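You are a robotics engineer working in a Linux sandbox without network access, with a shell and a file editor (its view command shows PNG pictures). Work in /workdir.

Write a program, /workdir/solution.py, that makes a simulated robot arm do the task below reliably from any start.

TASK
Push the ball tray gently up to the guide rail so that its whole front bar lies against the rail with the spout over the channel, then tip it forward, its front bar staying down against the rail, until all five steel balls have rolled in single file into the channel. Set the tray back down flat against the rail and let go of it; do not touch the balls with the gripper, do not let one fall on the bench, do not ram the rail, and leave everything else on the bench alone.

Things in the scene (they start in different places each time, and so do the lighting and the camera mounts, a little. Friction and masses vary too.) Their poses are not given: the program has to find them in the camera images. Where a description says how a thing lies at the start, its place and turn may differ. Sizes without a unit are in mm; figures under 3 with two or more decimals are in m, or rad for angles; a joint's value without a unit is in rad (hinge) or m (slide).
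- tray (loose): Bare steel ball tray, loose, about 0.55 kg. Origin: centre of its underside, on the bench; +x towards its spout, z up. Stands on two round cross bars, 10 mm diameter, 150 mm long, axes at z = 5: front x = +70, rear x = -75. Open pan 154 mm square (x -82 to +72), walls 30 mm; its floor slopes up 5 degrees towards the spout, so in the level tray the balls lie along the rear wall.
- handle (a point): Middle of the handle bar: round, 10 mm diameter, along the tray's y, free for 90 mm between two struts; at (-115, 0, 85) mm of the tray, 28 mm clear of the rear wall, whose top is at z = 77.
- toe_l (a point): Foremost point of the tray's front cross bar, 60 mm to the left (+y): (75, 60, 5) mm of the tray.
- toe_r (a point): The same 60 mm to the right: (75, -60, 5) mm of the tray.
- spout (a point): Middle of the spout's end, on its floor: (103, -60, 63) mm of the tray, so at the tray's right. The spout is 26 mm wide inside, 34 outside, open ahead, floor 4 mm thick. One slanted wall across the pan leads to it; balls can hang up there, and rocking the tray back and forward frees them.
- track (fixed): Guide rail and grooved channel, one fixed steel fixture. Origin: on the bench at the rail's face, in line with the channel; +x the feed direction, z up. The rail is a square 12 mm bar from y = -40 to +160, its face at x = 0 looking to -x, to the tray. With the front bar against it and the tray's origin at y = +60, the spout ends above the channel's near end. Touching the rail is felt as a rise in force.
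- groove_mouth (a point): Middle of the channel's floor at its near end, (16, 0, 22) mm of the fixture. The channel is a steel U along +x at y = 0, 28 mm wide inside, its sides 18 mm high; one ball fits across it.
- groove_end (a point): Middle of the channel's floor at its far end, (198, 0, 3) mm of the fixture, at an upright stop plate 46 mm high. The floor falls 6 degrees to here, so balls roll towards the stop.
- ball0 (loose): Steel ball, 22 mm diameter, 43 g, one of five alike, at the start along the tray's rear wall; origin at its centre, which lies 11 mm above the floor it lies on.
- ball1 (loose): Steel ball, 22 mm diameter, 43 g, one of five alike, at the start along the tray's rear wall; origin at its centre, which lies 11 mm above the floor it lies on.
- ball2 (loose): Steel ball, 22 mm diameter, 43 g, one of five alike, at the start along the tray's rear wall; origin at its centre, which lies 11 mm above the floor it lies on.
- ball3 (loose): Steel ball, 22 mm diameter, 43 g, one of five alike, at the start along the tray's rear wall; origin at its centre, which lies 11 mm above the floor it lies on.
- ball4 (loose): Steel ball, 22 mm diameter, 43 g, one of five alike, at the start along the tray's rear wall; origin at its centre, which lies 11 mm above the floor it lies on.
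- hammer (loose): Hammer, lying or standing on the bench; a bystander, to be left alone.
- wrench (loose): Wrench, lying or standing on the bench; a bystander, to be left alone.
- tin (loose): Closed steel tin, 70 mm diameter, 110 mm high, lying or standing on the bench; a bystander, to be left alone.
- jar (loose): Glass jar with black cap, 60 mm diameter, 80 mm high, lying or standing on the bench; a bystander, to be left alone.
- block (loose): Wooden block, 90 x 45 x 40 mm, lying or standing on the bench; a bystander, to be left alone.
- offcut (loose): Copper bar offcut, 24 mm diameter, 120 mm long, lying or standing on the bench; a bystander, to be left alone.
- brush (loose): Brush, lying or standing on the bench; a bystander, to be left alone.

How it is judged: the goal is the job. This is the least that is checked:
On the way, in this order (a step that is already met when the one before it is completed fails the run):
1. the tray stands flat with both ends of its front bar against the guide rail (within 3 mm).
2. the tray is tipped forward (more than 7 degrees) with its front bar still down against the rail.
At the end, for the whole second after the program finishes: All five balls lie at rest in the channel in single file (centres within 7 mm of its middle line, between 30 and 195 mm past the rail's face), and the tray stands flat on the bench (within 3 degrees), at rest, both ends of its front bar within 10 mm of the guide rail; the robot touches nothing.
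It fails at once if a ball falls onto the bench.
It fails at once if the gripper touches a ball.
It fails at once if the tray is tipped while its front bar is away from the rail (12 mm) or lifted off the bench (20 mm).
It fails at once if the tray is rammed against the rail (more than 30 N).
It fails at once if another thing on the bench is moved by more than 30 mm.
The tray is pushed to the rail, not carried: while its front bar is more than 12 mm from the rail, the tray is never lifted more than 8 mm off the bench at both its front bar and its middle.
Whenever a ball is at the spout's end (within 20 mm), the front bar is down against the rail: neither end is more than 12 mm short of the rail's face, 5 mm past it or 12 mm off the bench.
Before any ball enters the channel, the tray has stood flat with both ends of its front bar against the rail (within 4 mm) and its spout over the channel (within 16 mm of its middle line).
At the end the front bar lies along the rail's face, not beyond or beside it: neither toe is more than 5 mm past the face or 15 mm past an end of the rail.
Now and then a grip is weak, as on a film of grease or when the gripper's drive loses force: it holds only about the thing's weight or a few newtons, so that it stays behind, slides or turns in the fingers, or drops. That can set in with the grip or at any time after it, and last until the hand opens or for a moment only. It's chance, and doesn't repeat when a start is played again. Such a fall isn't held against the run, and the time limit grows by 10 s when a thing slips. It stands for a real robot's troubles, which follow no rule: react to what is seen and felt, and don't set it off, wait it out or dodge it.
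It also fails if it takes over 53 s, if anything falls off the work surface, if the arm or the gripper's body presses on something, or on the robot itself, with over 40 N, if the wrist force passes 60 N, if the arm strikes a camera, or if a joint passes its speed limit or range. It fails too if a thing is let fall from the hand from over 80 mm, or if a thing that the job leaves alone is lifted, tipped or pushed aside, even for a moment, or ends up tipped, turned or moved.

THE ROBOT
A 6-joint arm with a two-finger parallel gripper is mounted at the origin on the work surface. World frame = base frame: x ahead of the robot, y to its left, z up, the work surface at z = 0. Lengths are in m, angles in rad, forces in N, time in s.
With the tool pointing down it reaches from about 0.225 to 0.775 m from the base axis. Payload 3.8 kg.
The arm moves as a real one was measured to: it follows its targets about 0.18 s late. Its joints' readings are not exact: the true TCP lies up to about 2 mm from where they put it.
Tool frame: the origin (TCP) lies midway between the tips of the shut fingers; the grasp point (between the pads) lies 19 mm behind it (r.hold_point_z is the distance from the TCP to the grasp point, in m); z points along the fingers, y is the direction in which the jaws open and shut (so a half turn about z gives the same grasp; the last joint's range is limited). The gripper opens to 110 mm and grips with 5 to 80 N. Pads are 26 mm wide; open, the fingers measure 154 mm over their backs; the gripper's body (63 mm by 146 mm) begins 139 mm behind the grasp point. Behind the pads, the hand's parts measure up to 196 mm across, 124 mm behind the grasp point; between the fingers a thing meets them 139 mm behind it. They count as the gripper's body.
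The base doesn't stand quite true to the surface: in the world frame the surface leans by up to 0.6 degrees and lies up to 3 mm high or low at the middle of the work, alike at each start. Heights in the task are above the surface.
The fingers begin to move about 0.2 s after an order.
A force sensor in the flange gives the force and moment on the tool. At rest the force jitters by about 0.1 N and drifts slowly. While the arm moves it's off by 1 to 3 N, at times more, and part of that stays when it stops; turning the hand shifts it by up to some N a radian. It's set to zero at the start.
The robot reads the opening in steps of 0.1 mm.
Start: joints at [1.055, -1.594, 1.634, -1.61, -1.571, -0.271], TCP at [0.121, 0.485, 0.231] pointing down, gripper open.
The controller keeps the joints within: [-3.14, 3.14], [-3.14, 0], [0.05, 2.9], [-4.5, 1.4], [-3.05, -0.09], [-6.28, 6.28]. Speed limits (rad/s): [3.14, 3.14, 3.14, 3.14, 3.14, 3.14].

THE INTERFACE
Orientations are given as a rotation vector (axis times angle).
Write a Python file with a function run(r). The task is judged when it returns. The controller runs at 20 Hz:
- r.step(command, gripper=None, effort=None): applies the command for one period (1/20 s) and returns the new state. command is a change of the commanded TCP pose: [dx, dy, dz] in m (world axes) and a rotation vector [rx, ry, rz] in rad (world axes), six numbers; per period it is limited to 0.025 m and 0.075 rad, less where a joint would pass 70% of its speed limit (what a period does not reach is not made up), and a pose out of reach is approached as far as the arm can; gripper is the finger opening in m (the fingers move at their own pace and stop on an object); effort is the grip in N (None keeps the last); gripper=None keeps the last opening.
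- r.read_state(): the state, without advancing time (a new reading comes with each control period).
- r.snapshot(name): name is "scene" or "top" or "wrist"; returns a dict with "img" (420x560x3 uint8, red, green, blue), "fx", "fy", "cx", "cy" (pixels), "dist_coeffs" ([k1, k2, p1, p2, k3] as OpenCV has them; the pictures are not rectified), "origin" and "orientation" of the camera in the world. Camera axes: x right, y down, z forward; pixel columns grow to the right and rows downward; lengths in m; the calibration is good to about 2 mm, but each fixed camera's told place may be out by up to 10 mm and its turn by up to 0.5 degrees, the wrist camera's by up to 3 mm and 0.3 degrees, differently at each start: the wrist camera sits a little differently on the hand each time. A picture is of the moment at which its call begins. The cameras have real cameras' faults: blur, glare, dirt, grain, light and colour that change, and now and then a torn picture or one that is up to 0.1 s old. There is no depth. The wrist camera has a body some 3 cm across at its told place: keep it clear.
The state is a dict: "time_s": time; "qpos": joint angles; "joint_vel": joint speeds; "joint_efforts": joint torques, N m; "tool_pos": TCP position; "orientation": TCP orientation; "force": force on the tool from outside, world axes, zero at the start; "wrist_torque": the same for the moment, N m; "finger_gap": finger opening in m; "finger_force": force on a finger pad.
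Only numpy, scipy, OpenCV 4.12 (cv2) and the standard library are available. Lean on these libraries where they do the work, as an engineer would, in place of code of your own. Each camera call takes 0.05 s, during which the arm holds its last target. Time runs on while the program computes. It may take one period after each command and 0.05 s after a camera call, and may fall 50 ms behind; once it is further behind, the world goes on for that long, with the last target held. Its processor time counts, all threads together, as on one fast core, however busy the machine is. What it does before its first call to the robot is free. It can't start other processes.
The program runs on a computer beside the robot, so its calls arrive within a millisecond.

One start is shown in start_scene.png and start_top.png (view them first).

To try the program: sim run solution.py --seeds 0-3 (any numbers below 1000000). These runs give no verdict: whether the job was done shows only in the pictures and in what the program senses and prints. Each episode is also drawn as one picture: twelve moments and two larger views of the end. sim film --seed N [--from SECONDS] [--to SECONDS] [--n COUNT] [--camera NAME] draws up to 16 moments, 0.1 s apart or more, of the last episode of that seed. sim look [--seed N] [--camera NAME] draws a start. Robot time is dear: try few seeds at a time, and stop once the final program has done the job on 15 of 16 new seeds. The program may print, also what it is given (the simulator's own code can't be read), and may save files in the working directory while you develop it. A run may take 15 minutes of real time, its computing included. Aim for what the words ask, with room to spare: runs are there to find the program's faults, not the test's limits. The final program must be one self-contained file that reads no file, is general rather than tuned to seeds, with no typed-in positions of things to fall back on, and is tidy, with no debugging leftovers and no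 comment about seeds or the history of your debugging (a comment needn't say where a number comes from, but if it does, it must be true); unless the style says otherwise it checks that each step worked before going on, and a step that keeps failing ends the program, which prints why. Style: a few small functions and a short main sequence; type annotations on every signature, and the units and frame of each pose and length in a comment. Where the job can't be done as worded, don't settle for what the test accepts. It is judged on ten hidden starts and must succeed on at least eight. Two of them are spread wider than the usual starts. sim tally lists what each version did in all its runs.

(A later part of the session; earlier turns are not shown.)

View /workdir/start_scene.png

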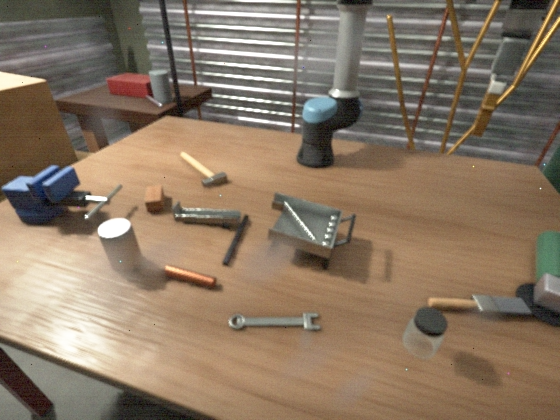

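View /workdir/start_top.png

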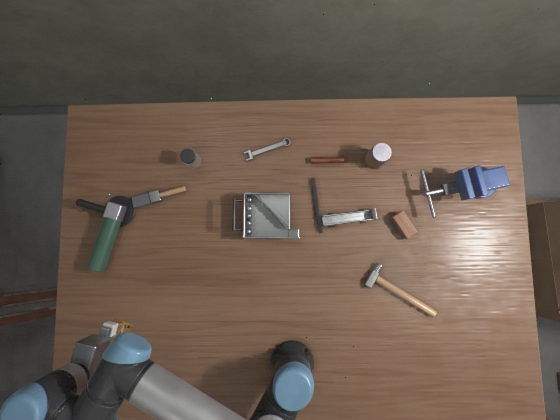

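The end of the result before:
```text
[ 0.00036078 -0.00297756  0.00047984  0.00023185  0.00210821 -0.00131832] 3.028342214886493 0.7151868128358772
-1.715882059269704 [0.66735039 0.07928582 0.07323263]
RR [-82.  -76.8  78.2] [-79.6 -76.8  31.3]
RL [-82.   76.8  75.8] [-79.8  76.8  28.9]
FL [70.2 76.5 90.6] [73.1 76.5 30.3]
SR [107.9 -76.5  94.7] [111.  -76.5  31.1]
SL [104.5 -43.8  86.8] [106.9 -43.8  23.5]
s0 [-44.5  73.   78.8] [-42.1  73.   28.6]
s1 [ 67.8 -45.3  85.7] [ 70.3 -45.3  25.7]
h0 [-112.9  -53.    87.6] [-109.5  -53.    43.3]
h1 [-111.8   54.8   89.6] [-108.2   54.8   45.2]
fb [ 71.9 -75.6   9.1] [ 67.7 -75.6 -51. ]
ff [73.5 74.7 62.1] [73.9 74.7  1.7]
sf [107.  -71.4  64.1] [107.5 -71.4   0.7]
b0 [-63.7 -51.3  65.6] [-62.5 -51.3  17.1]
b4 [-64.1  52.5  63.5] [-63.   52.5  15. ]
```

```bash
cd /workdir; cat > p_vision.py <<'E'
"""Push the ball tray to the guide rail, pour its five balls into the channel and set it down.

Lengths are in m, angles in rad, forces in N and times in s, unless a comment says mm.
A pose is (x, y, z, yaw, tilt): the part's origin in the world frame as it is when the part
stands flat, its turn about the world's z, and the tray's forward tip about its front bar.
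"""
from typing import Any, Callable, NamedTuple

import cv2
import numpy as np
from scipy.ndimage import map_coordinates
from scipy.optimize import least_squares
from scipy.spatial.transform import Rotation

Array = np.ndarray
Shot = dict[str, Any]  # a camera's snapshot

MM = 1e-3
X, Y, Z, YAW, TILT = range(5)
PIVOT = np.array([70, 0, 5]) * MM  # tray frame: middle of the front bar's axis
HANDLE = np.array([-115, 0, 85]) * MM  # tray frame
TOES = np.array([[75, 60, 5], [75, -60, 5]]) * MM  # tray frame
DOCK = np.array([-75, 60, 0]) * MM  # fixture frame: the origin of the tray standing at the rail
BALL_RADIUS = 11 * MM


class Failure(Exception):
    """A step keeps failing, so the program ends."""


# ---------------------------------------------------------------- shapes

class Edges(NamedTuple):
    """Points along a part's edges, in the part's frame."""
    point: Array  # m
    along: Array  # unit direction of the edge; seen from above, steel lies to its left
    outline: Array  # whether the bench lies to its right


def pan(u: float, v: float, w: float) -> Array:
    """Tray-frame point (m) that is u along, v across and w above the pan's sloping floor (mm)."""
    return (Rotation.from_euler("y", -5, degrees=True).apply([u, v, w]) + [0, 0, 54]) * MM


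def mm(x: float, y: float, z: float) -> Array:
    """A point given in mm, in m."""
    return np.array([x, y, z]) * MM


def sample_edges(outlines: list[list[Array]], creases: list[list[Array]]) -> Edges:
    """Sample polylines (m, part frame) every 4 mm."""
    rows = []
    for line, outline in [(p, True) for p in outlines] + [(p, False) for p in creases]:
        for a, b in zip(line, line[1:]):
            length = np.linalg.norm(b - a)
            count = round(length / (4 * MM))
            rows += [(a + (b - a) * (k + 0.5) / count, (b - a) / length, outline) for k in range(count)]
    return Edges(*map(np.array, zip(*rows)))


TRAY = sample_edges(
    [[pan(73, 77, 30), pan(-80, 77, 30), pan(-80, -77, 30), pan(105, -77, 30)],
     [pan(105, -43, 24), pan(76, -43, 24)], [pan(73, -35, 0), pan(73, 70, 0)],
     [mm(-120, 52, 85), mm(-120, -52, 85)], [mm(-110, -42, 85), mm(-110, 42, 85)]],
    [[pan(73, 73, 30), pan(-76, 73, 30), pan(-76, -73, 30), pan(105, -73, 30)],
     [pan(-43, 70, 25), pan(66, -45, 25)], [pan(-38, 70, 25), pan(70, -43, 25)]])
TRACK = sample_edges(
    [[mm(12, 24, 12), mm(12, 160, 12), mm(0, 160, 12), mm(0, -40, 12), mm(12, -40, 12), mm(12, -24, 12)],
     [mm(18, -18, 40), mm(194, -18, 21.5)], [mm(194, 18, 21.5), mm(18, 18, 40)],
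     [mm(204, -20, 46), mm(204, 20, 46)]],
    [[mm(18, -14, 40), mm(194, -14, 21.5)], [mm(194, 14, 21.5), mm(18, 14, 40)]])
TRAY_HULL = np.array([pan(u, v, w) for u, v in [(-80, -77), (-80, 77), (73, 77), (107, -43), (107, -77)]
                      for w in (-4, 30)])


def attitude(pose: Array) -> Rotation:
    """Rotation from a part's frame to the world."""
    return Rotation.from_euler("yz", [pose[TILT], pose[YAW]])


def to_world(pose: Array, points: Array) -> Array:
    """World positions (m) of points of a part (m, its own frame)."""
    return attitude(pose).apply(points - PIVOT) + Rotation.from_euler("z", pose[YAW]).apply(PIVOT) + pose[:3]


def to_part(pose: Array, points: Array) -> Array:
    """Positions in a part's frame (m) of world points (m)."""
    return attitude(pose).inv().apply(points - to_world(pose, PIVOT)) + PIVOT


# ---------------------------------------------------------------- vision

def project(shot: Shot, points: Array) -> Array:
    """Pixels (column, row) of world points (m)."""
    local = Rotation.from_rotvec(shot["orientation"]).inv().apply(points.reshape(-1, 3) - shot["origin"])
    lens = np.array([[shot["fx"], 0, shot["cx"]], [0, shot["fy"], shot["cy"]], [0, 0, 1]])
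    pixels, _ = cv2.projectPoints(local, np.zeros(3), np.zeros(3), lens, np.asarray(shot["dist_coeffs"], float))
    return pixels.reshape(*points.shape[:-1], 2).astype(np.float32)


def resample(image: Array, pixels: Array) -> Array:
    """The image's values at a 2-D array of pixels (column, row)."""
    return cv2.remap(image, pixels.astype(np.float32), None, cv2.INTER_LINEAR, borderMode=cv2.BORDER_REPLICATE)


def match_outline(plan: Array, boxes: list[tuple[int, int, int, int]], yaw: float, cell: float) -> Array:
    """How much each box (x0, x1, y0, y1; mm, part frame) stands out of a plan view, at every origin."""
    reach = int((np.abs(boxes).max() + 30) * MM / cell)
    x, y = np.mgrid[-reach:reach + 1, -reach:reach + 1] * cell / MM
    u, v = np.cos(yaw) * x + np.sin(yaw) * y, np.cos(yaw) * y - np.sin(yaw) * x
    outside = [np.maximum.reduce([x0 - u, u - x1, y0 - v, v - y1]) for x0, x1, y0, y1 in boxes]
    clear = np.min(outside, axis=0) > 3
    scores = []
    for distance in outside:
        inner, ring = distance < 0, clear & (distance < 18)
        scores.append(cv2.filter2D(plan, -1, (inner / inner.sum() - ring / ring.sum()).astype(np.float32)))
    return np.array(scores)


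def survey(shot: Shot) -> tuple[Array, Array]:
    """Rough poses of the tray and the fixture, as grey shapes on the wood in the top picture."""
    cell = 5 * MM
    x, y = np.mgrid[0.2:0.95:cell, -0.6:0.6:cell]  # world frame: the bench ahead of the robot
    colour = np.log(cv2.GaussianBlur(shot["img"].astype(np.float32), (0, 0), 0.7) + 10)

    def greyness(height: float) -> Array:
        coarse = project(shot, np.dstack([x, y, np.full_like(x, height)]))
        warmth = resample(colour[..., 0] - colour[..., 2], coarse)
        return np.clip(np.median(warmth) - warmth, 0, 0.4)

    def best(yaws: Array, score: Callable[[float], Array]) -> Array:
        scores = np.array([score(yaw) for yaw in yaws])
        k, i, j = np.unravel_index(scores.argmax(), scores.shape)
        return np.array([x[i, j], y[i, j], 0, yaws[k], 0])

    def track_score(yaw: float) -> Array:
        ahead, left, _ = Rotation.from_euler("z", -yaw).as_matrix()[:, :2] @ [tray[X] - x.ravel(), tray[Y] - y.ravel()]
        faces_tray = ((-0.35 < ahead) & (ahead < -0.06) & (abs(left - DOCK[Y]) < 0.15)).reshape(x.shape)
        rail, channel = match_outline(low, [(0, 12, -40, 160), (16, 204, -18, 18)], yaw, cell).clip(0)
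        return rail * channel * faces_tray

    high, low = greyness(0.07), greyness(0.02)
    step = np.radians(4)
    tray = best(np.arange(0, np.pi / 2, step), lambda yaw: match_outline(high, [(-77, 77, -77, 77)], yaw, cell)[0])
    track = best(np.arange(-np.pi, np.pi, step), track_score)
    tray[YAW] = track[YAW] + (tray[YAW] - track[YAW] + np.pi / 4) % (np.pi / 2) - np.pi / 4
    tray[:3] += attitude(tray).apply(mm(5, 0, 0))  # the origin lies ahead of the pan's middle
    return tray, track
E
cat > t_top.py <<'E'
exec(open('p_vision.py').read())
import pickle,time,glob
c=pickle.load(open('d/e0.pkl','rb'))['top']; I=[]
for i in range(100,140):
    im=cv2.imread(f'tops/{i}.png'); c['img']=im[...,::-1].copy()
    t=time.process_time(); a,b=survey(c); t=time.process_time()-t
    im=im.copy()
    for p,m,col in((a,TRAY,(0,255,0)),(b,TRACK,(0,0,255))):
        for u,v in project(c,to_world(p,m.point[m.outline]))[::2]: im[int(round(v)),int(round(u))]=col
    I.append(im[90:290,130:470]); rel=to_part(b,a[:3]); print(i,round(t,2),a.round(3),rel.round(3),np.degrees([b[3],a[3]-b[3]]).round())
cv2.imwrite('m.png',np.vstack([np.hstack(I[i:i+5]) for i in range(0,40,5)]))
E
python3 t_top.py
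```

View /workdir/m.png

```text
100 4.85 [ 0.566  0.125  0.    -1.361  0.   ] [-0.151  0.096  0.   ] [-76.  -2.]
101 4.7 [ 0.649  0.07   0.    -1.745  0.   ] [-0.176  0.043  0.   ] [-104.    4.]
102 4.22 [ 0.641  0.085  0.    -1.431  0.   ] [-0.151  0.068  0.   ] [-80.  -2.]
103 4.08 [ 0.491  0.02   0.    -1.431  0.   ] [-0.121  0.031 -0.   ] [-92.  10.]
104 4.28 [ 0.65  -0.025  0.    -1.571  0.   ] [-0.144  0.083  0.   ] [-104.   14.]
105 4.86 [ 0.554  0.165  0.    -1.676  0.   ] [-0.162  0.052  0.   ] [-100.    4.]
106 4.46 [ 0.471  0.06   0.    -1.292  0.   ] [-0.139  0.041  0.   ] [-76.   2.]
107 3.76 [ 0.533  0.03   0.    -1.885  0.   ] [-0.151  0.048  0.   ] [-100.   -8.]
108 5.23 [ 0.575  0.21   0.    -1.501  0.   ] [-0.12   0.053  0.   ] [-84.  -2.]
109 4.75 [ 0.466  0.215  0.    -1.292  0.   ] [-0.137  0.041  0.   ] [-84.  10.]
110 4.71 [ 0.64   0.025  0.    -1.571  0.   ] [-0.123  0.059  0.   ] [-88.  -2.]
111 4.66 [ 0.531  0.135  0.    -1.292  0.   ] [-0.132  0.04   0.   ] [-84.  10.]
112 4.73 [ 0.596  0.09   0.    -1.361  0.   ] [-0.152  0.087  0.   ] [-84.   6.]
113 4.82 [ 0.639 -0.01   0.    -1.745  0.   ] [-0.137  0.054 -0.   ] [-92.  -8.]
114 4.52 [ 0.53   0.13   0.    -1.501  0.   ] [-0.143  0.071  0.   ] [-84.  -2.]
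115 4.76 [ 0.605  0.16   0.    -1.571  0.   ] [-0.142  0.035  0.   ] [-84.  -6.]
116 4.61 [ 0.571  0.05   0.    -1.292  0.   ] [-0.148  0.069  0.   ] [-76.   2.]
117 4.85 [ 0.519  0.065  0.    -1.676  0.   ] [-0.147  0.049 -0.   ] [-92.  -4.]
118 4.78 [ 0.645  0.075  0.    -1.571  0.   ] [-0.145  0.04   0.   ] [-96.   6.]
119 4.84 [ 0.538  0.155  0.    -1.955  0.   ] [-0.135  0.039  0.   ] [-96. -16.]
120 4.91 [ 0.601 -0.02   0.    -1.431  0.   ] [-0.138  0.076  0.   ] [-84.   2.]
121 4.65 [ 0.605  0.06   0.    -1.501  0.   ] [-0.166  0.065  0.   ] [-80.  -6.]
122 5.16 [ 0.608  0.18   0.    -1.885  0.   ] [-0.123  0.066  0.   ] [-96. -12.]
123 5.28 [ 0.605  0.16   0.    -1.571  0.   ] [-0.145  0.071  0.   ] [-80. -10.]
124 5.05 [ 0.544  0.2    0.    -1.745  0.   ] [-0.173  0.093 -0.   ] [-92.  -8.]
125 4.81 [ 0.625  0.155  0.    -1.571  0.   ] [-0.128  0.081  0.   ] [-104.   14.]
126 4.7 [ 0.64   0.13   0.    -1.571  0.   ] [-0.15   0.086  0.   ] [-104.   14.]
127 4.88 [ 0.594  0.01   0.    -1.745  0.   ] [-0.123  0.085 -0.   ] [-92.  -8.]
128 5.11 [ 0.51   0.035  0.    -1.571  0.   ] [-0.122  0.087  0.   ] [-80. -10.]
129 5.0 [ 0.636  0.03   0.    -1.431  0.   ] [-0.127  0.084  0.   ] [-80.  -2.]
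130 4.8 [ 0.536  0.105  0.    -1.361  0.   ] [-0.164  0.064  0.   ] [-84.   6.]
131 4.62 [ 0.559  0.1    0.    -1.676  0.   ] [-0.169  0.04   0.   ] [-88.  -8.]
132 5.09 [ 0.559  0.     0.    -1.745  0.   ] [-0.127  0.099  0.   ] [-88. -12.]
133 5.02 [ 0.625  0.145  0.    -1.571  0.   ] [-0.13   0.092  0.   ] [-96.   6.]
134 4.93 [ 0.571  0.285  0.    -1.361  0.   ] [-0.162  0.091  0.   ] [-80.   2.]
135 5.16 [ 0.551  0.055  0.    -1.292  0.   ] [-0.166  0.058  0.   ] [-76.   2.]
136 4.37 [ 0.629  0.165  0.    -1.745  0.   ] [-0.132  0.065 -0.   ] [-92.  -8.]
137 3.82 [ 0.559  0.115  0.    -1.815  0.   ] [-0.127  0.054 -0.   ] [-92. -12.]
138 4.17 [ 0.633  0.135  0.    -1.955  0.   ] [-0.155  0.042  0.   ] [-100.  -12.]
139 4.41 [ 0.604  0.055  0.    -1.745  0.   ] [-0.134  0.081  0.   ] [-96.  -4.]
```

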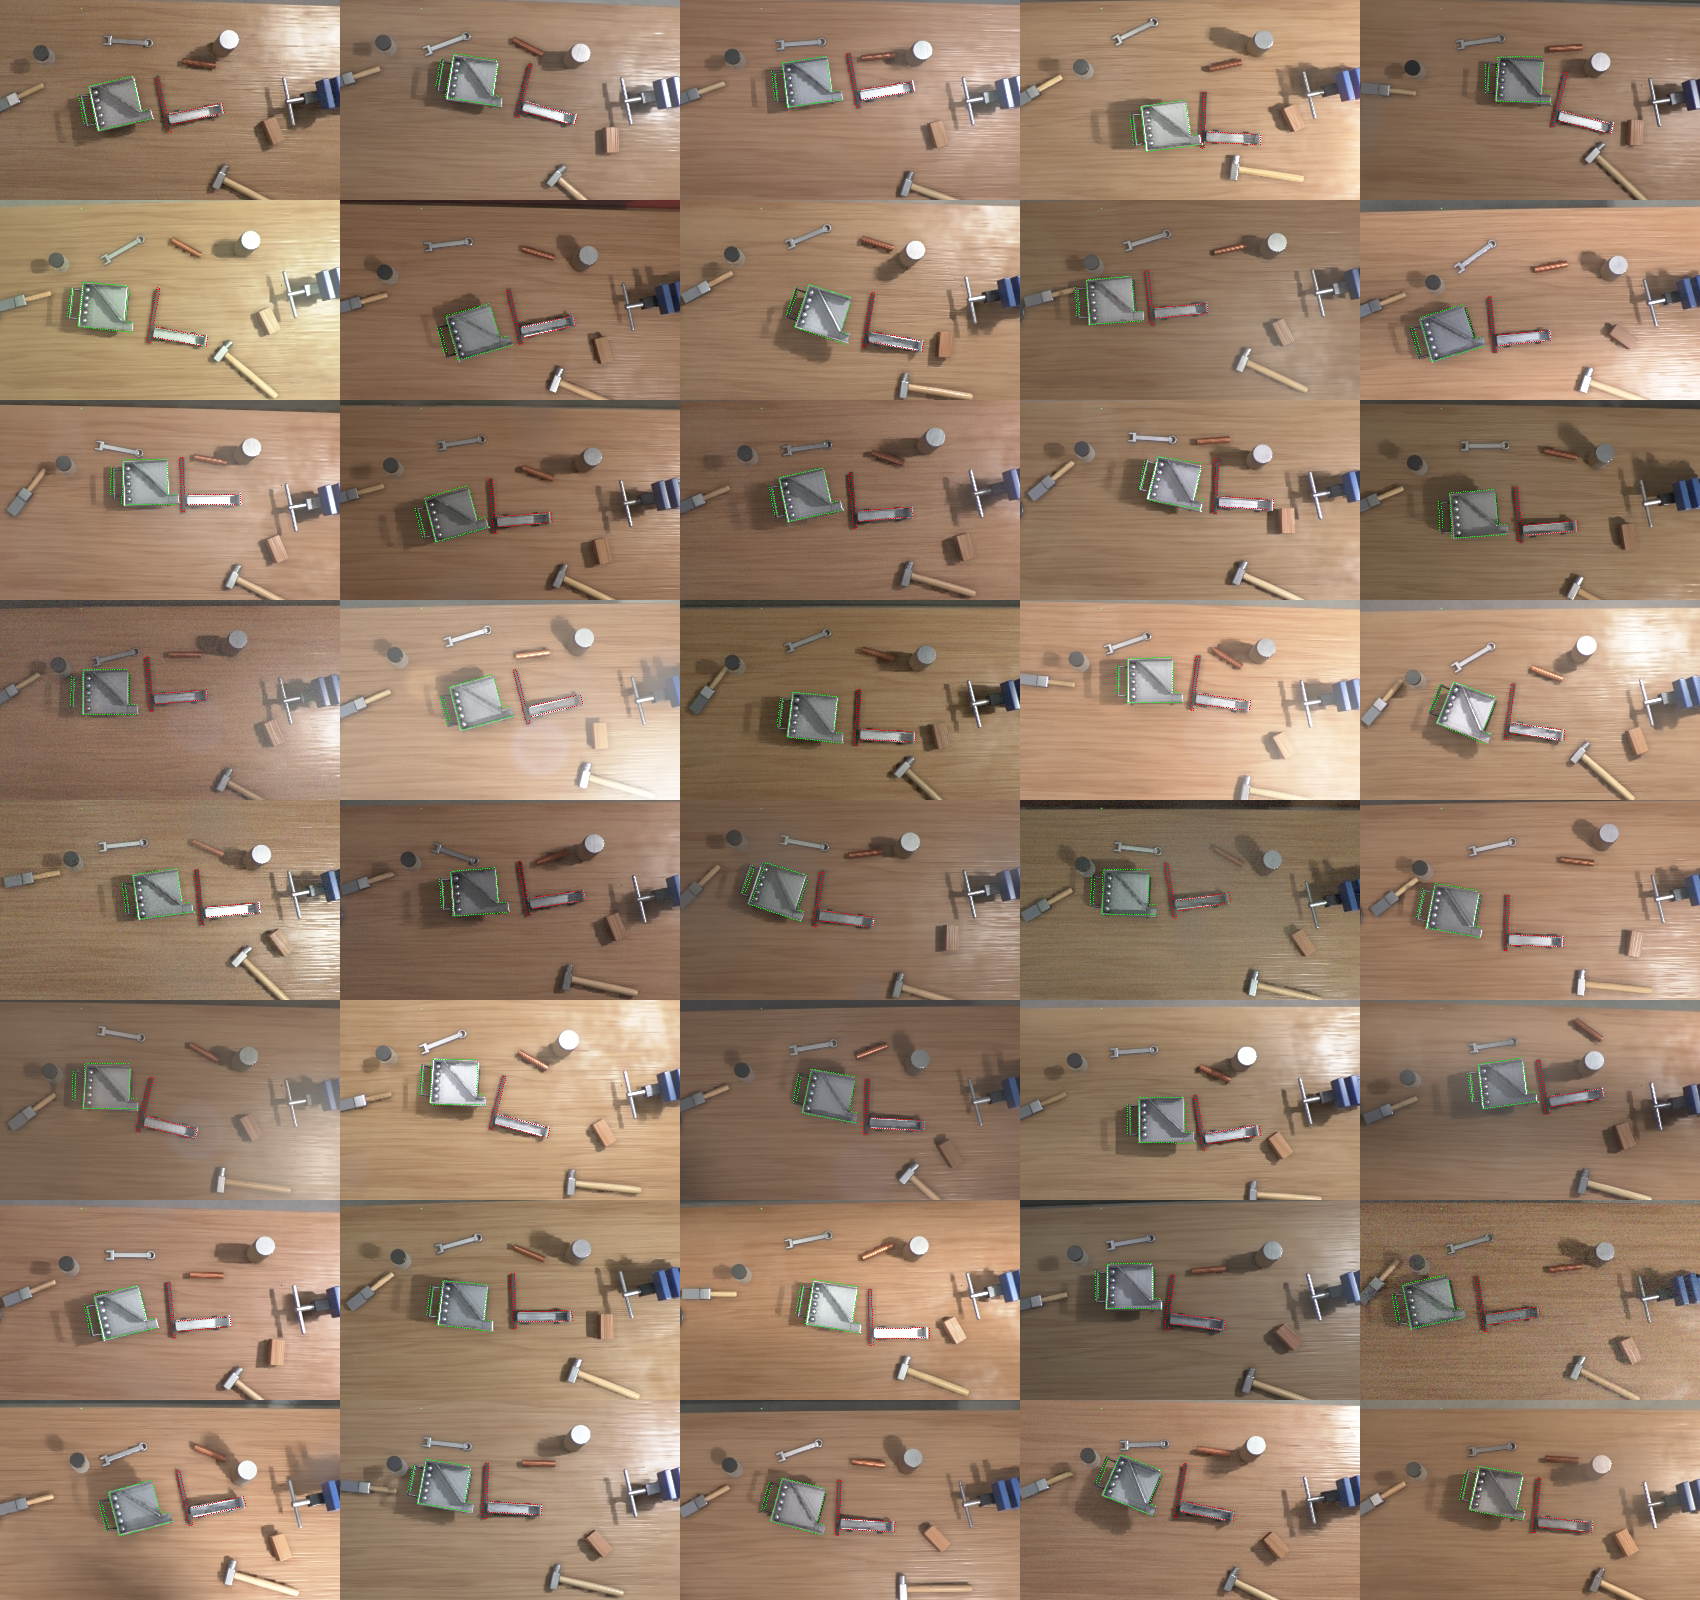

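```bash
cd /workdir; python3 - <<'E'
s=open('p_vision.py').read()
i=s.index('def match_outline')
s=s[:i]+'''def stand_out(plan: Array, box: tuple[int, int, int, int]) -> Array:
    """How much a box (x0, x1, y0, y1; mm) stands out from its surround, at every origin of a plan view."""
    x0, x1, y0, y1 = box
    centre = np.array([y0 + y1, x0 + x1]) / 2 * MM / CELL
    inner = np.round(np.array([y1 - y0, x1 - x0]) * MM / CELL).astype(int) | 1
    sums = [cv2.boxFilter(plan, -1, tuple(size), normalize=False) for size in (inner, inner + 8)]
    contrast = sums[0] / int(inner.prod()) - (sums[1] - sums[0]) / int((inner + 8).prod() - inner.prod())
    return cv2.warpAffine(contrast, np.c_[np.eye(2), -centre], plan.shape[::-1]).clip(0)


def survey(shot: Shot) -> tuple[Array, Array]:
    """Rough poses of the tray and the fixture: grey shapes on the wood in the top picture."""
    colour = np.log(cv2.GaussianBlur(shot["img"].astype(np.float32), (0, 0), 0.7) + 10)
    warmth = colour[..., 0] - colour[..., 2]

    def search(centre: Array, radius: float, yaws: Array, score: Callable[[Array, Array, Array], Array]) -> Array:
        """Best-scoring pose within a radius of a world point, whose height is that of the plan view."""
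        u, v = np.mgrid[-radius:radius:CELL, -radius:radius:CELL].astype(np.float32)
        plan = resample(warmth, project(shot, centre + np.dstack([u, v, 0 * u])))
        plan = np.clip(np.median(plan) - plan, 0, 0.4)
        best, pose = 0.0, np.zeros(5)
        for yaw in yaws:
            turn = cv2.getRotationMatrix2D((radius / CELL, radius / CELL), -np.degrees(yaw), 1)
            scores = score(cv2.warpAffine(plan, turn, plan.shape), u, v) * (np.hypot(u, v) < radius - 0.1)
            k = scores.argmax()
            if scores.flat[k] > best:
                x, y, _ = centre + Rotation.from_euler("z", yaw).apply([u.flat[k], v.flat[k], 0])
                best, pose = scores.flat[k], np.array([x, y, 0, yaw, 0])
        return pose

    def track_score(plan: Array, u: Array, v: Array) -> Array:
        faces_tray = (u > 0.06) & (abs(v + DOCK[Y]) < 0.15)
        return stand_out(plan, (0, 12, -40, 160)) * stand_out(plan, (16, 204, -18, 18)) * faces_tray

    step = np.radians(3)
    tray = search(np.array([MID_REACH, 0, 0.07]), 0.56, np.arange(0, np.pi / 2, step),
                  lambda plan, u, v: stand_out(plan, (-82, 72, -77, 77)))
    track = search(tray[:3] + [0, 0, 0.02], 0.48, np.arange(-np.pi, np.pi, step), track_score)
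    middle = to_world(tray, mm(-5, 0, 0))  # of the pan, which looks the same after a quarter turn
    tray[YAW] = track[YAW] + (tray[YAW] - track[YAW] + np.pi / 4) % (np.pi / 2) - np.pi / 4
    tray[:3] += middle - to_world(tray, mm(-5, 0, 0))
    return tray, track


def visible(shot: Shot, pixels: Array, hulls: list[Array]) -> Array:
    """Which pixels of a wrist picture are hidden neither by the hand nor by the hulls (m, world)."""
    mask = np.zeros(shot["img"].shape[:2], np.uint8)
    mask[4:CLEAR_ROWS, 4:-4] = 1
    for hull in shot["fingers"] + hulls:
        outline = cv2.convexHull(project(shot, hull).round().astype(np.int32))
        cv2.fillConvexPoly(mask, outline, 0)
        cv2.polylines(mask, [outline], True, 0, 7)
    return resample(mask, pixels[None])[0] > 0


def edge_profiles(shot: Shot, edges: Edges, pose: Array, reach: int, hulls: list[Array]) -> tuple[Array, Array]:
    """For each visible edge point: the edge strength at half-pixel steps across it, out to reach
    pixels each way, and how many pixels it moves across per unit of each pose coordinate."""
    right = np.cross(edges.along, [0, 0, 1])
    side_seen = np.sum((to_part(pose, shot["origin"]) - edges.point) * right, axis=1) > 0
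    points = edges.point - np.outer(edges.side * side_seen, [0, 0, 1])
    pixels = project(shot, to_world(pose, points))
    seen = visible(shot, pixels, hulls)
    if not seen.any():
        return np.zeros((0, 4 * reach + 1)), np.zeros((0, 5))
    points, pixels = points[seen], pixels[seen]
    tangent = project(shot, to_world(pose, points + edges.along[seen] * MM)) - pixels
    tangent /= np.linalg.norm(tangent, axis=1, keepdims=True)
    normal = tangent[:, ::-1] * [-1, 1]
    motion = [np.sum((project(shot, to_world(pose + d, points)) - pixels) * normal, axis=1) / MM for d in np.eye(5) * MM]
    across = pixels[:, None] + np.arange(-reach - 1, reach + 1.1, 0.5)[:, None] * normal[:, None]
    image = cv2.GaussianBlur(shot["img"].astype(np.float32), (0, 0), 0.7)
    colour = np.mean([resample(image, across + k * tangent[:, None]) for k in (-2, 0, 2)], axis=0)
    rise = colour[:, 4:] - colour[:, :-4]
    strength = 0.4 * abs(rise.mean(axis=2)) + edges.outline[seen, None] * (rise[..., 0] - rise[..., 2])
    strength = strength.clip(0)
    return strength / (strength.max(axis=1, keepdims=True) + 6), np.array(motion).T


def fit(shots: list[Shot], edges: Edges, guess: Array, doubt: Array, hulls: list[Array]) -> tuple[Array, float]:
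    """The pose that best lays a part's edges on wrist pictures, and the share of edge points confirmed.
    The guess may be out by about doubt (a pose's units); the hulls (m, world) may hide the part."""
    def profiles(pose: Array, reach: int) -> tuple[Array, Array]:
        parts = [edge_profiles(shot, edges, pose, reach, hulls) for shot in shots]
        return np.vstack([p[0] for p in parts]), np.vstack([p[1] for p in parts])

    pose, share = guess.copy(), 0.0
    for span, steps in [(2 * doubt, 15), (0.4 * doubt, 9)]:
        strength, motion = profiles(pose, 40)
        axes = [np.linspace(-s, s, steps) if i in (X, Y, YAW) else [0] for i, s in enumerate(span)]
        trials = np.stack(np.meshgrid(*axes), axis=-1).reshape(-1, 5)
        if len(motion) < 30:
            return pose, 0.0
        strength = maximum_filter1d(strength, 1 + 2 * int(abs(motion[:, X]).max() * span[X] / steps))
        shift = np.einsum("tk,pk->tp", trials, motion[::2])
        index = (2 * shift + 80.5).astype(int).clip(0, 160)
        pose += trials[strength[::2][np.arange(index.shape[1]), index].sum(axis=1).argmax()]
    for reach in (4, 3, 2):
        strength, motion = profiles(pose, reach)
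        peak = strength.argmax(axis=1)
        weight = strength.max(axis=1) * (peak > 0) * (peak < 4 * reach)
        offset = peak / 2 - reach
        change = least_squares(lambda d: np.r_[weight * (motion @ d - offset), (pose + d - guess) / doubt],
                               np.zeros(5), loss="soft_l1", f_scale=0.5, x_scale=doubt, max_nfev=8).x
        pose += change
        share = float(np.mean((weight > 0.4) & (abs(motion @ change - offset) < 1.2)))
    return pose, share
'''
s=s.replace("from scipy.ndimage import map_coordinates","from scipy.ndimage import maximum_filter1d")
s=s.replace("BALL_RADIUS = 11 * MM\n","""BALL_RADIUS = 11 * MM
MID_REACH = 0.55  # world x of the middle of the searched part of the bench
CELL = 4 * MM  # of a plan view
CLEAR_ROWS = 356  # the hand's body fills the wrist picture below this row
""")
s=s.replace('''    outline: Array  # whether the bench lies to its right
''','''    outline: Array  # whether the bench lies to its right
    side: Array  # m, height of the dull side face below it, whose foot is the outline when in view
''')
i=s.index('def sample_edges'); j=s.index('TRAY_HULL')
s=s[:i]+'''def sample_edges(*lines: tuple[list[Array], bool, float]) -> Edges:
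    """Sample polylines, each given as (corners, outline, side), every 4 mm."""
    rows = []
    for corners, outline, side in lines:
        for a, b in zip(corners, corners[1:]):
            length = np.linalg.norm(b - a)
            count = round(length / (4 * MM))
            rows += [(a + (b - a) * (k + 0.5) / count, (b - a) / length, outline, side) for k in range(count)]
    return Edges(*map(np.array, zip(*rows)))


TRAY = sample_edges(
    ([pan(73, 77, 30), pan(-80, 77, 30), pan(-80, -77, 30), pan(105, -77, 30)], True, 0),  # rim, outside
    ([pan(73, 73, 30), pan(-76, 73, 30), pan(-76, -73, 30), pan(105, -73, 30)], False, 0),  # rim, inside
    ([pan(105, -43, 24), pan(76, -43, 24)], True, 0),  # spout's left wall
    ([pan(73, -35, 0), pan(73, 70, 0)], True, 0),  # floor's front edge
    ([pan(-43, 70, 25), pan(66, -45, 25)], False, 0),  # slanted wall
    ([mm(-120, 52, 85), mm(-120, -52, 85)], True, 0),  # handle
    ([mm(-110, -42, 85), mm(-110, 42, 85)], True, 0))
TRACK = sample_edges(
    ([mm(12, 30, 12), mm(12, 160, 12), mm(0, 160, 12), mm(0, -40, 12), mm(12, -40, 12)], True, 12 * MM),  # rail
    ([mm(18, -18, 40), mm(194, -18, 21.5)], True, 0),  # channel's sides
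    ([mm(194, 18, 21.5), mm(18, 18, 40)], True, 0),
    ([mm(204, -20, 46), mm(204, 20, 46)], True, 0))  # stop plate
'''+s[j:]
s=s.replace("MM = 1e-3\n","cv2.setNumThreads(1)\n\nMM = 1e-3\n")
open('p_vision.py','w').write(s)
E
cat > p_arm.py <<'E'


# ---------------------------------------------------------------- arm

class Arm:
    """The robot, with its commanded TCP pose (world frame) and a force reading that can be zeroed."""

    def __init__(self, robot: Any) -> None:
        self.robot = robot
        self.state = robot.read_state()
        self.pos = np.array(self.state["tool_pos"])
        self.rot = Rotation.from_rotvec(self.state["orientation"])
        self.bias = np.zeros(3)
        self.force = np.zeros(3)  # on the tool, world axes

    def step(self, pos: Array, rot: Rotation, **grip: float) -> None:
        """Command a TCP pose (world) for one period."""
        self.state = self.robot.step(np.r_[pos - self.pos, (rot * self.rot.inv()).as_rotvec()], **grip)
        self.pos, self.rot = pos, rot
        self.force = self.state["force"] - self.bias

    def wait(self, seconds: float, **grip: float) -> None:
        """Hold the commanded pose."""
        for _ in range(round(seconds / PERIOD)):
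            self.step(self.pos, self.rot, **grip)

    def move(self, pos: Array, rot: Rotation, speed: float = 0.3) -> None:
        """Move straight to a TCP pose (world) at a mean speed (m/s)."""
        start, facing = self.pos, self.rot
        turn = (rot * facing.inv()).as_rotvec()
        for u in ramp(max(np.linalg.norm(pos - start) / speed, np.linalg.norm(turn) / 0.9, 0.4)):
            self.step(start + u * (pos - start), Rotation.from_rotvec(u * turn) * facing)

    def photo(self) -> Shot:
        """A wrist picture, with the fingers' hulls (m, world) added."""
        self.state = self.robot.read_state()
        shot = dict(self.robot.snapshot("wrist"))
        rot = Rotation.from_rotvec(self.state["orientation"])
        finger = FINGER_HULL + [0, self.state["finger_gap"] / 2, 0]
        shot["fingers"] = [self.state["tool_pos"] + rot.apply(finger * [1, side, 1]) for side in (1, -1)]
        return shot


def ramp(seconds: float) -> Array:
    """Progress from 0 to 1 at each period of a smooth move."""
    count = int(np.ceil(seconds / PERIOD))
    u = np.arange(1, count + 1) / count
    return u * u * (3 - 2 * u)


def hand_over(yaw: float, lean: float) -> Rotation:
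    """Tool orientation (world) with the jaws along a heading, leaning back from it, the camera to its right."""
    return Rotation.from_euler("xz", [np.pi - lean, yaw + np.pi / 2])

PERIOD = 0.05
FINGER_HULL = np.array([mm(x, y, z) for x in (-14, 14) for y, z in [(0, 0), (3, 0), (27, -75), (50, -110), (0, -110)]])
E
cat > x1.py <<'E'

import pickle, time
def run(r):
    arm=Arm(r); log=[]; shots=[]
    step=arm.step
    def lstep(p,q,**k):
        step(p,q,**k); s=arm.state; log.append(np.r_[s['time_s'],p,s['tool_pos'],arm.force,s['wrist_torque'],s['finger_gap'],s['finger_force']])
    arm.step=lstep
    def photo(tag):
        c=arm.photo(); c['tag']=tag; shots.append(c); return c
    t=time.process_time(); tray,track=survey(r.snapshot('top')); print('survey',time.process_time()-t,r.read_state()['time_s'],tray,track)
    t0,k0=tray.copy(),track.copy()
    rot=hand_over(track[YAW],0)
    arm.move(to_world(track,mm(40,110,170)),rot); arm.wait(.45); a=photo('a')
    arm.move(to_world(tray,mm(-20,60,170)),rot); arm.wait(.45); b=photo('b')
    D=np.array([.012,.012,.004,.04,.003])
    t=time.process_time()
    tray,q=fit([a,b],TRAY,tray,D,[]); track,q2=fit([a,b],TRACK,track,D,[to_world(tray,TRAY_HULL)])
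    print('fit',time.process_time()-t,r.read_state()['time_s'],tray,q,track,q2)
    out=dict(shots=shots,t0=t0,k0=k0,tray=tray,track=track)
    try:
        if min(q,q2)<.4: return
        rot=hand_over(tray[YAW],np.radians(22)); ax=rot.apply([0,0,1]); g=to_world(tray,HANDLE)+ax*r.hold_point_z
        arm.wait(.05,gripper=.034,effort=40)
        arm.move(g-ax*.07,rot); arm.wait(.4); c=photo('pre'); print(fit([c],TRAY,tray,D*[.3,.3,.3,.3,1],[]))
        arm.move(g,rot,.08); arm.wait(.4); arm.bias=np.array(arm.state['force']); photo('open')
        arm.wait(1.0,gripper=0.0); print('gap',arm.state['finger_gap'],arm.state['finger_force'],arm.force)
        c=photo('held'); tray,q=fit([c],TRAY,tray,D*[.3,.3,.1,.3,1],[]); print(tray,q)
        gp=to_part(tray,arm.pos); gr=attitude(tray).inv()*arm.rot; print('grip',gp)
        put=lambda p: arm.step(to_world(p,gp),attitude(p)*gr)
        goal=tray.copy(); goal[:2]=to_world(track,DOCK-[.012,0,0])[:2]; goal[YAW]=track[YAW]
        print('push',arm.state['time_s'])
        for u in ramp(2.5): put(tray+u*(goal-tray))
        arm.wait(.4); c=photo('pushed'); p,q=fit([c],TRAY,goal,D*[.3,.3,.1,.3,1],[]); print(p-goal,q)
        fw=np.r_[np.cos(track[YAW]),np.sin(track[YAW]),0,0,0]
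        print('dock',arm.state['time_s'])
        for i in range(120):
            if -arm.force@fw[:3]>10: break
            goal=goal+fw*.00025; put(goal)
        print('travel',i*.25); arm.wait(.6); c=photo('dock'); p,q=fit([c],TRAY,goal,D*[.3,.3,.1,.3,1],[]); print(p-goal,q,to_part(track,to_world(p,TOES)))
        def tip(to,T):
            nonlocal goal
            a=goal[TILT]
            for u in ramp(T):
                goal=goal+fw*np.clip((8+arm.force@fw[:3])*2e-5,-3e-4,2e-4); goal[TILT]=a+u*(to-a); put(goal)
        print('tip',arm.state['time_s'])
        tip(np.radians(13),3)
        for i in range(5):
            tip(goal[TILT],.6); c=photo('tip'); p,q=fit([c],TRAY,goal,D*[.3,.3,.1,.3,5],[]); print((p-goal).round(4),q); c['pose']=p
        print('down',arm.state['time_s'])
        tip(0,2); arm.wait(.4); photo('down'); arm.wait(.8,gripper=.034); arm.move(arm.pos-ax*.08,arm.rot,.1)
        arm.wait(.05,gripper=.11)
        arm.move(to_world(track,mm(40,60,170)),hand_over(track[YAW],0)); arm.wait(.45); photo('end')
    finally:
        out['log']=np.array(log); pickle.dump(out,open('d/x1.pkl','wb'))
E
OMP_NUM_THREADS=1 python3 t_top.py | head -12
cat > t_fit.py <<'E'
exec(open('p_vision.py').read()); exec(open('p_arm.py').read())
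import pickle,time
o=pickle.load(open('d/e1.pkl','rb')); tray,track=survey(o[0]); print(tray,track)
S=o[2:]
camt=np.array([-0.06511718,-0.01826053,-0.22045711]); Rc=Rotation.from_matrix([[-5.38980049e-04,9.79648715e-01,2.00718971e-01],[-9.99999188e-01,-7.59794702e-04,1.02308362e-03],[1.15476776e-03,-2.00718257e-01,9.79648329e-01]])
for c in S:
    rt=Rotation.from_rotvec(c['orientation'])*Rc.inv(); tp=c['origin']-rt.apply(camt)
    c['fingers']=[tp+rt.apply((FINGER_HULL+[0,.055,0])*[1,s,1]) for s in (1,-1)]
D=np.array([.012,.012,.004,.04,.003]); I=[]
for c in S:
    t=time.process_time(); a,q=fit([c],TRAY,tray,D,[]); b,q2=fit([c],TRACK,track,D,[to_world(a,TRAY_HULL)]); print(round(time.process_time()-t,2),a.round(4),round(q,2),b.round(4),round(q2,2))
    im=c['img'][...,::-1].copy()
    for p,m,col in ((a,TRAY,(0,255,0)),(b,TRACK,(0,0,255))):
        for u,v in project(c,to_world(p,m.point)): cv2.circle(im,(int(round(u)),int(round(v))),0,col)
    for h in c['fingers']: cv2.polylines(im,[cv2.convexHull(project(c,h).astype(np.int32))],True,(255,0,0))
    I.append(im)
cv2.imwrite('m.png',np.vstack([np.hstack(I[i:i+3]) for i in (0,3,6)]))
print(hand_over(-np.pi/2,.3).as_matrix())
E
python3 t_fit.py
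```

View /workdir/m.png

```text
100 1.39 [ 0.567  0.125  0.    -1.361  0.   ] [-0.151  0.087  0.   ] [-78.   0.]
101 1.06 [ 0.646  0.068  0.    -1.728  0.   ] [-0.17   0.033  0.   ] [-105.    6.]
102 1.02 [ 0.641  0.085  0.    -1.466  0.   ] [-0.152  0.079  0.   ] [-78.  -6.]
103 1.16 [ 0.49   0.021  0.    -1.466  0.   ] [-0.122  0.024  0.   ] [-93.   9.]
104 1.2 [ 0.649 -0.027  0.    -1.623  0.   ] [-0.138  0.09   0.   ] [-102.    9.]
105 1.12 [ 0.555  0.166  0.    -1.676  0.   ] [-0.162  0.061 -0.   ] [-99.   3.]
106 1.22 [ 0.47   0.061  0.    -1.257  0.   ] [-0.143  0.043  0.   ] [-75.   3.]
107 1.13 [ 0.534  0.028  0.    -1.885  0.   ] [-0.15   0.054 -0.   ] [-99.  -9.]
108 1.2 [ 0.579  0.211  0.    -1.466  0.   ] [-0.123  0.067  0.   ] [-81.  -3.]
109 1.1 [ 0.465  0.219  0.    -1.257  0.   ] [-0.142  0.04   0.   ] [-84.  12.]
110 1.16 [ 0.64   0.024  0.    -1.518  0.   ] [-0.123  0.051  0.   ] [-90.   3.]
111 1.19 [ 0.529  0.138  0.    -1.309  0.   ] [-0.134  0.04   0.   ] [-84.   9.]
[ 0.65823469 -0.00701804  0.         -1.72787596  0.        ] [ 0.53856289 -0.1095947   0.         -1.83259571  0.        ]
0.28 [ 6.5770e-01 -5.4000e-03 -4.0000e-04 -1.7146e+00  1.0000e-04] 0.65 [ 5.3960e-01 -1.0760e-01  2.2500e-02 -1.8103e+00 -1.0000e-04] 0.8
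0.24 [ 6.5780e-01 -4.6000e-03 -9.0000e-04 -1.7173e+00 -6.0000e-04] 0.7 [ 5.425e-01 -1.045e-01  1.400e-02 -1.811e+00 -2.000e-04] 0.81
0.23 [ 6.5780e-01 -6.6000e-03  1.0000e-03 -1.7208e+00  6.0000e-04] 0.79 [ 5.4070e-01 -1.1090e-01 -1.7000e-03 -1.8094e+00  5.0000e-04] 0.92
0.12 [ 0.6582 -0.007   0.     -1.7279  0.    ] 0.0 [ 5.4040e-01 -1.1110e-01 -2.0000e-03 -1.8096e+00 -1.3000e-03] 0.93
0.23 [ 6.5680e-01 -1.1000e-03  3.7000e-03 -1.7121e+00  4.1800e-02] 0.77 [ 0.5415 -0.0992  0.0121 -1.8099  0.0297] 0.77
0.27 [ 6.5730e-01 -4.5000e-03 -2.0000e-04 -1.7243e+00 -1.0000e-02] 0.61 [ 5.3890e-01 -1.0890e-01  5.0000e-04 -1.8051e+00  6.0000e-04] 0.63
0.24 [ 6.5840e-01 -5.8000e-03 -1.7000e-03 -1.7228e+00  3.0000e-04] 0.67 [ 5.4060e-01 -1.1160e-01 -4.0000e-04 -1.8123e+00 -4.0000e-04] 0.94
0.23 [ 6.5430e-01 -5.9000e-03 -2.8000e-03 -1.7216e+00  4.0000e-04] 0.83 [ 5.3770e-01 -1.0870e-01  1.0100e-02 -1.8073e+00 -2.0000e-04] 0.94
0.28 [ 6.5230e-01 -1.4000e-03 -1.5000e-03 -1.7211e+00  1.4400e-02] 0.95 [ 5.3350e-01 -1.1050e-01 -7.6000e-03 -1.8032e+00 -1.0000e-03] 0.81
[[ 1.          0.          0.        ]
 [ 0.         -0.95533649 -0.29552021]
 [ 0.          0.29552021 -0.95533649]]
```

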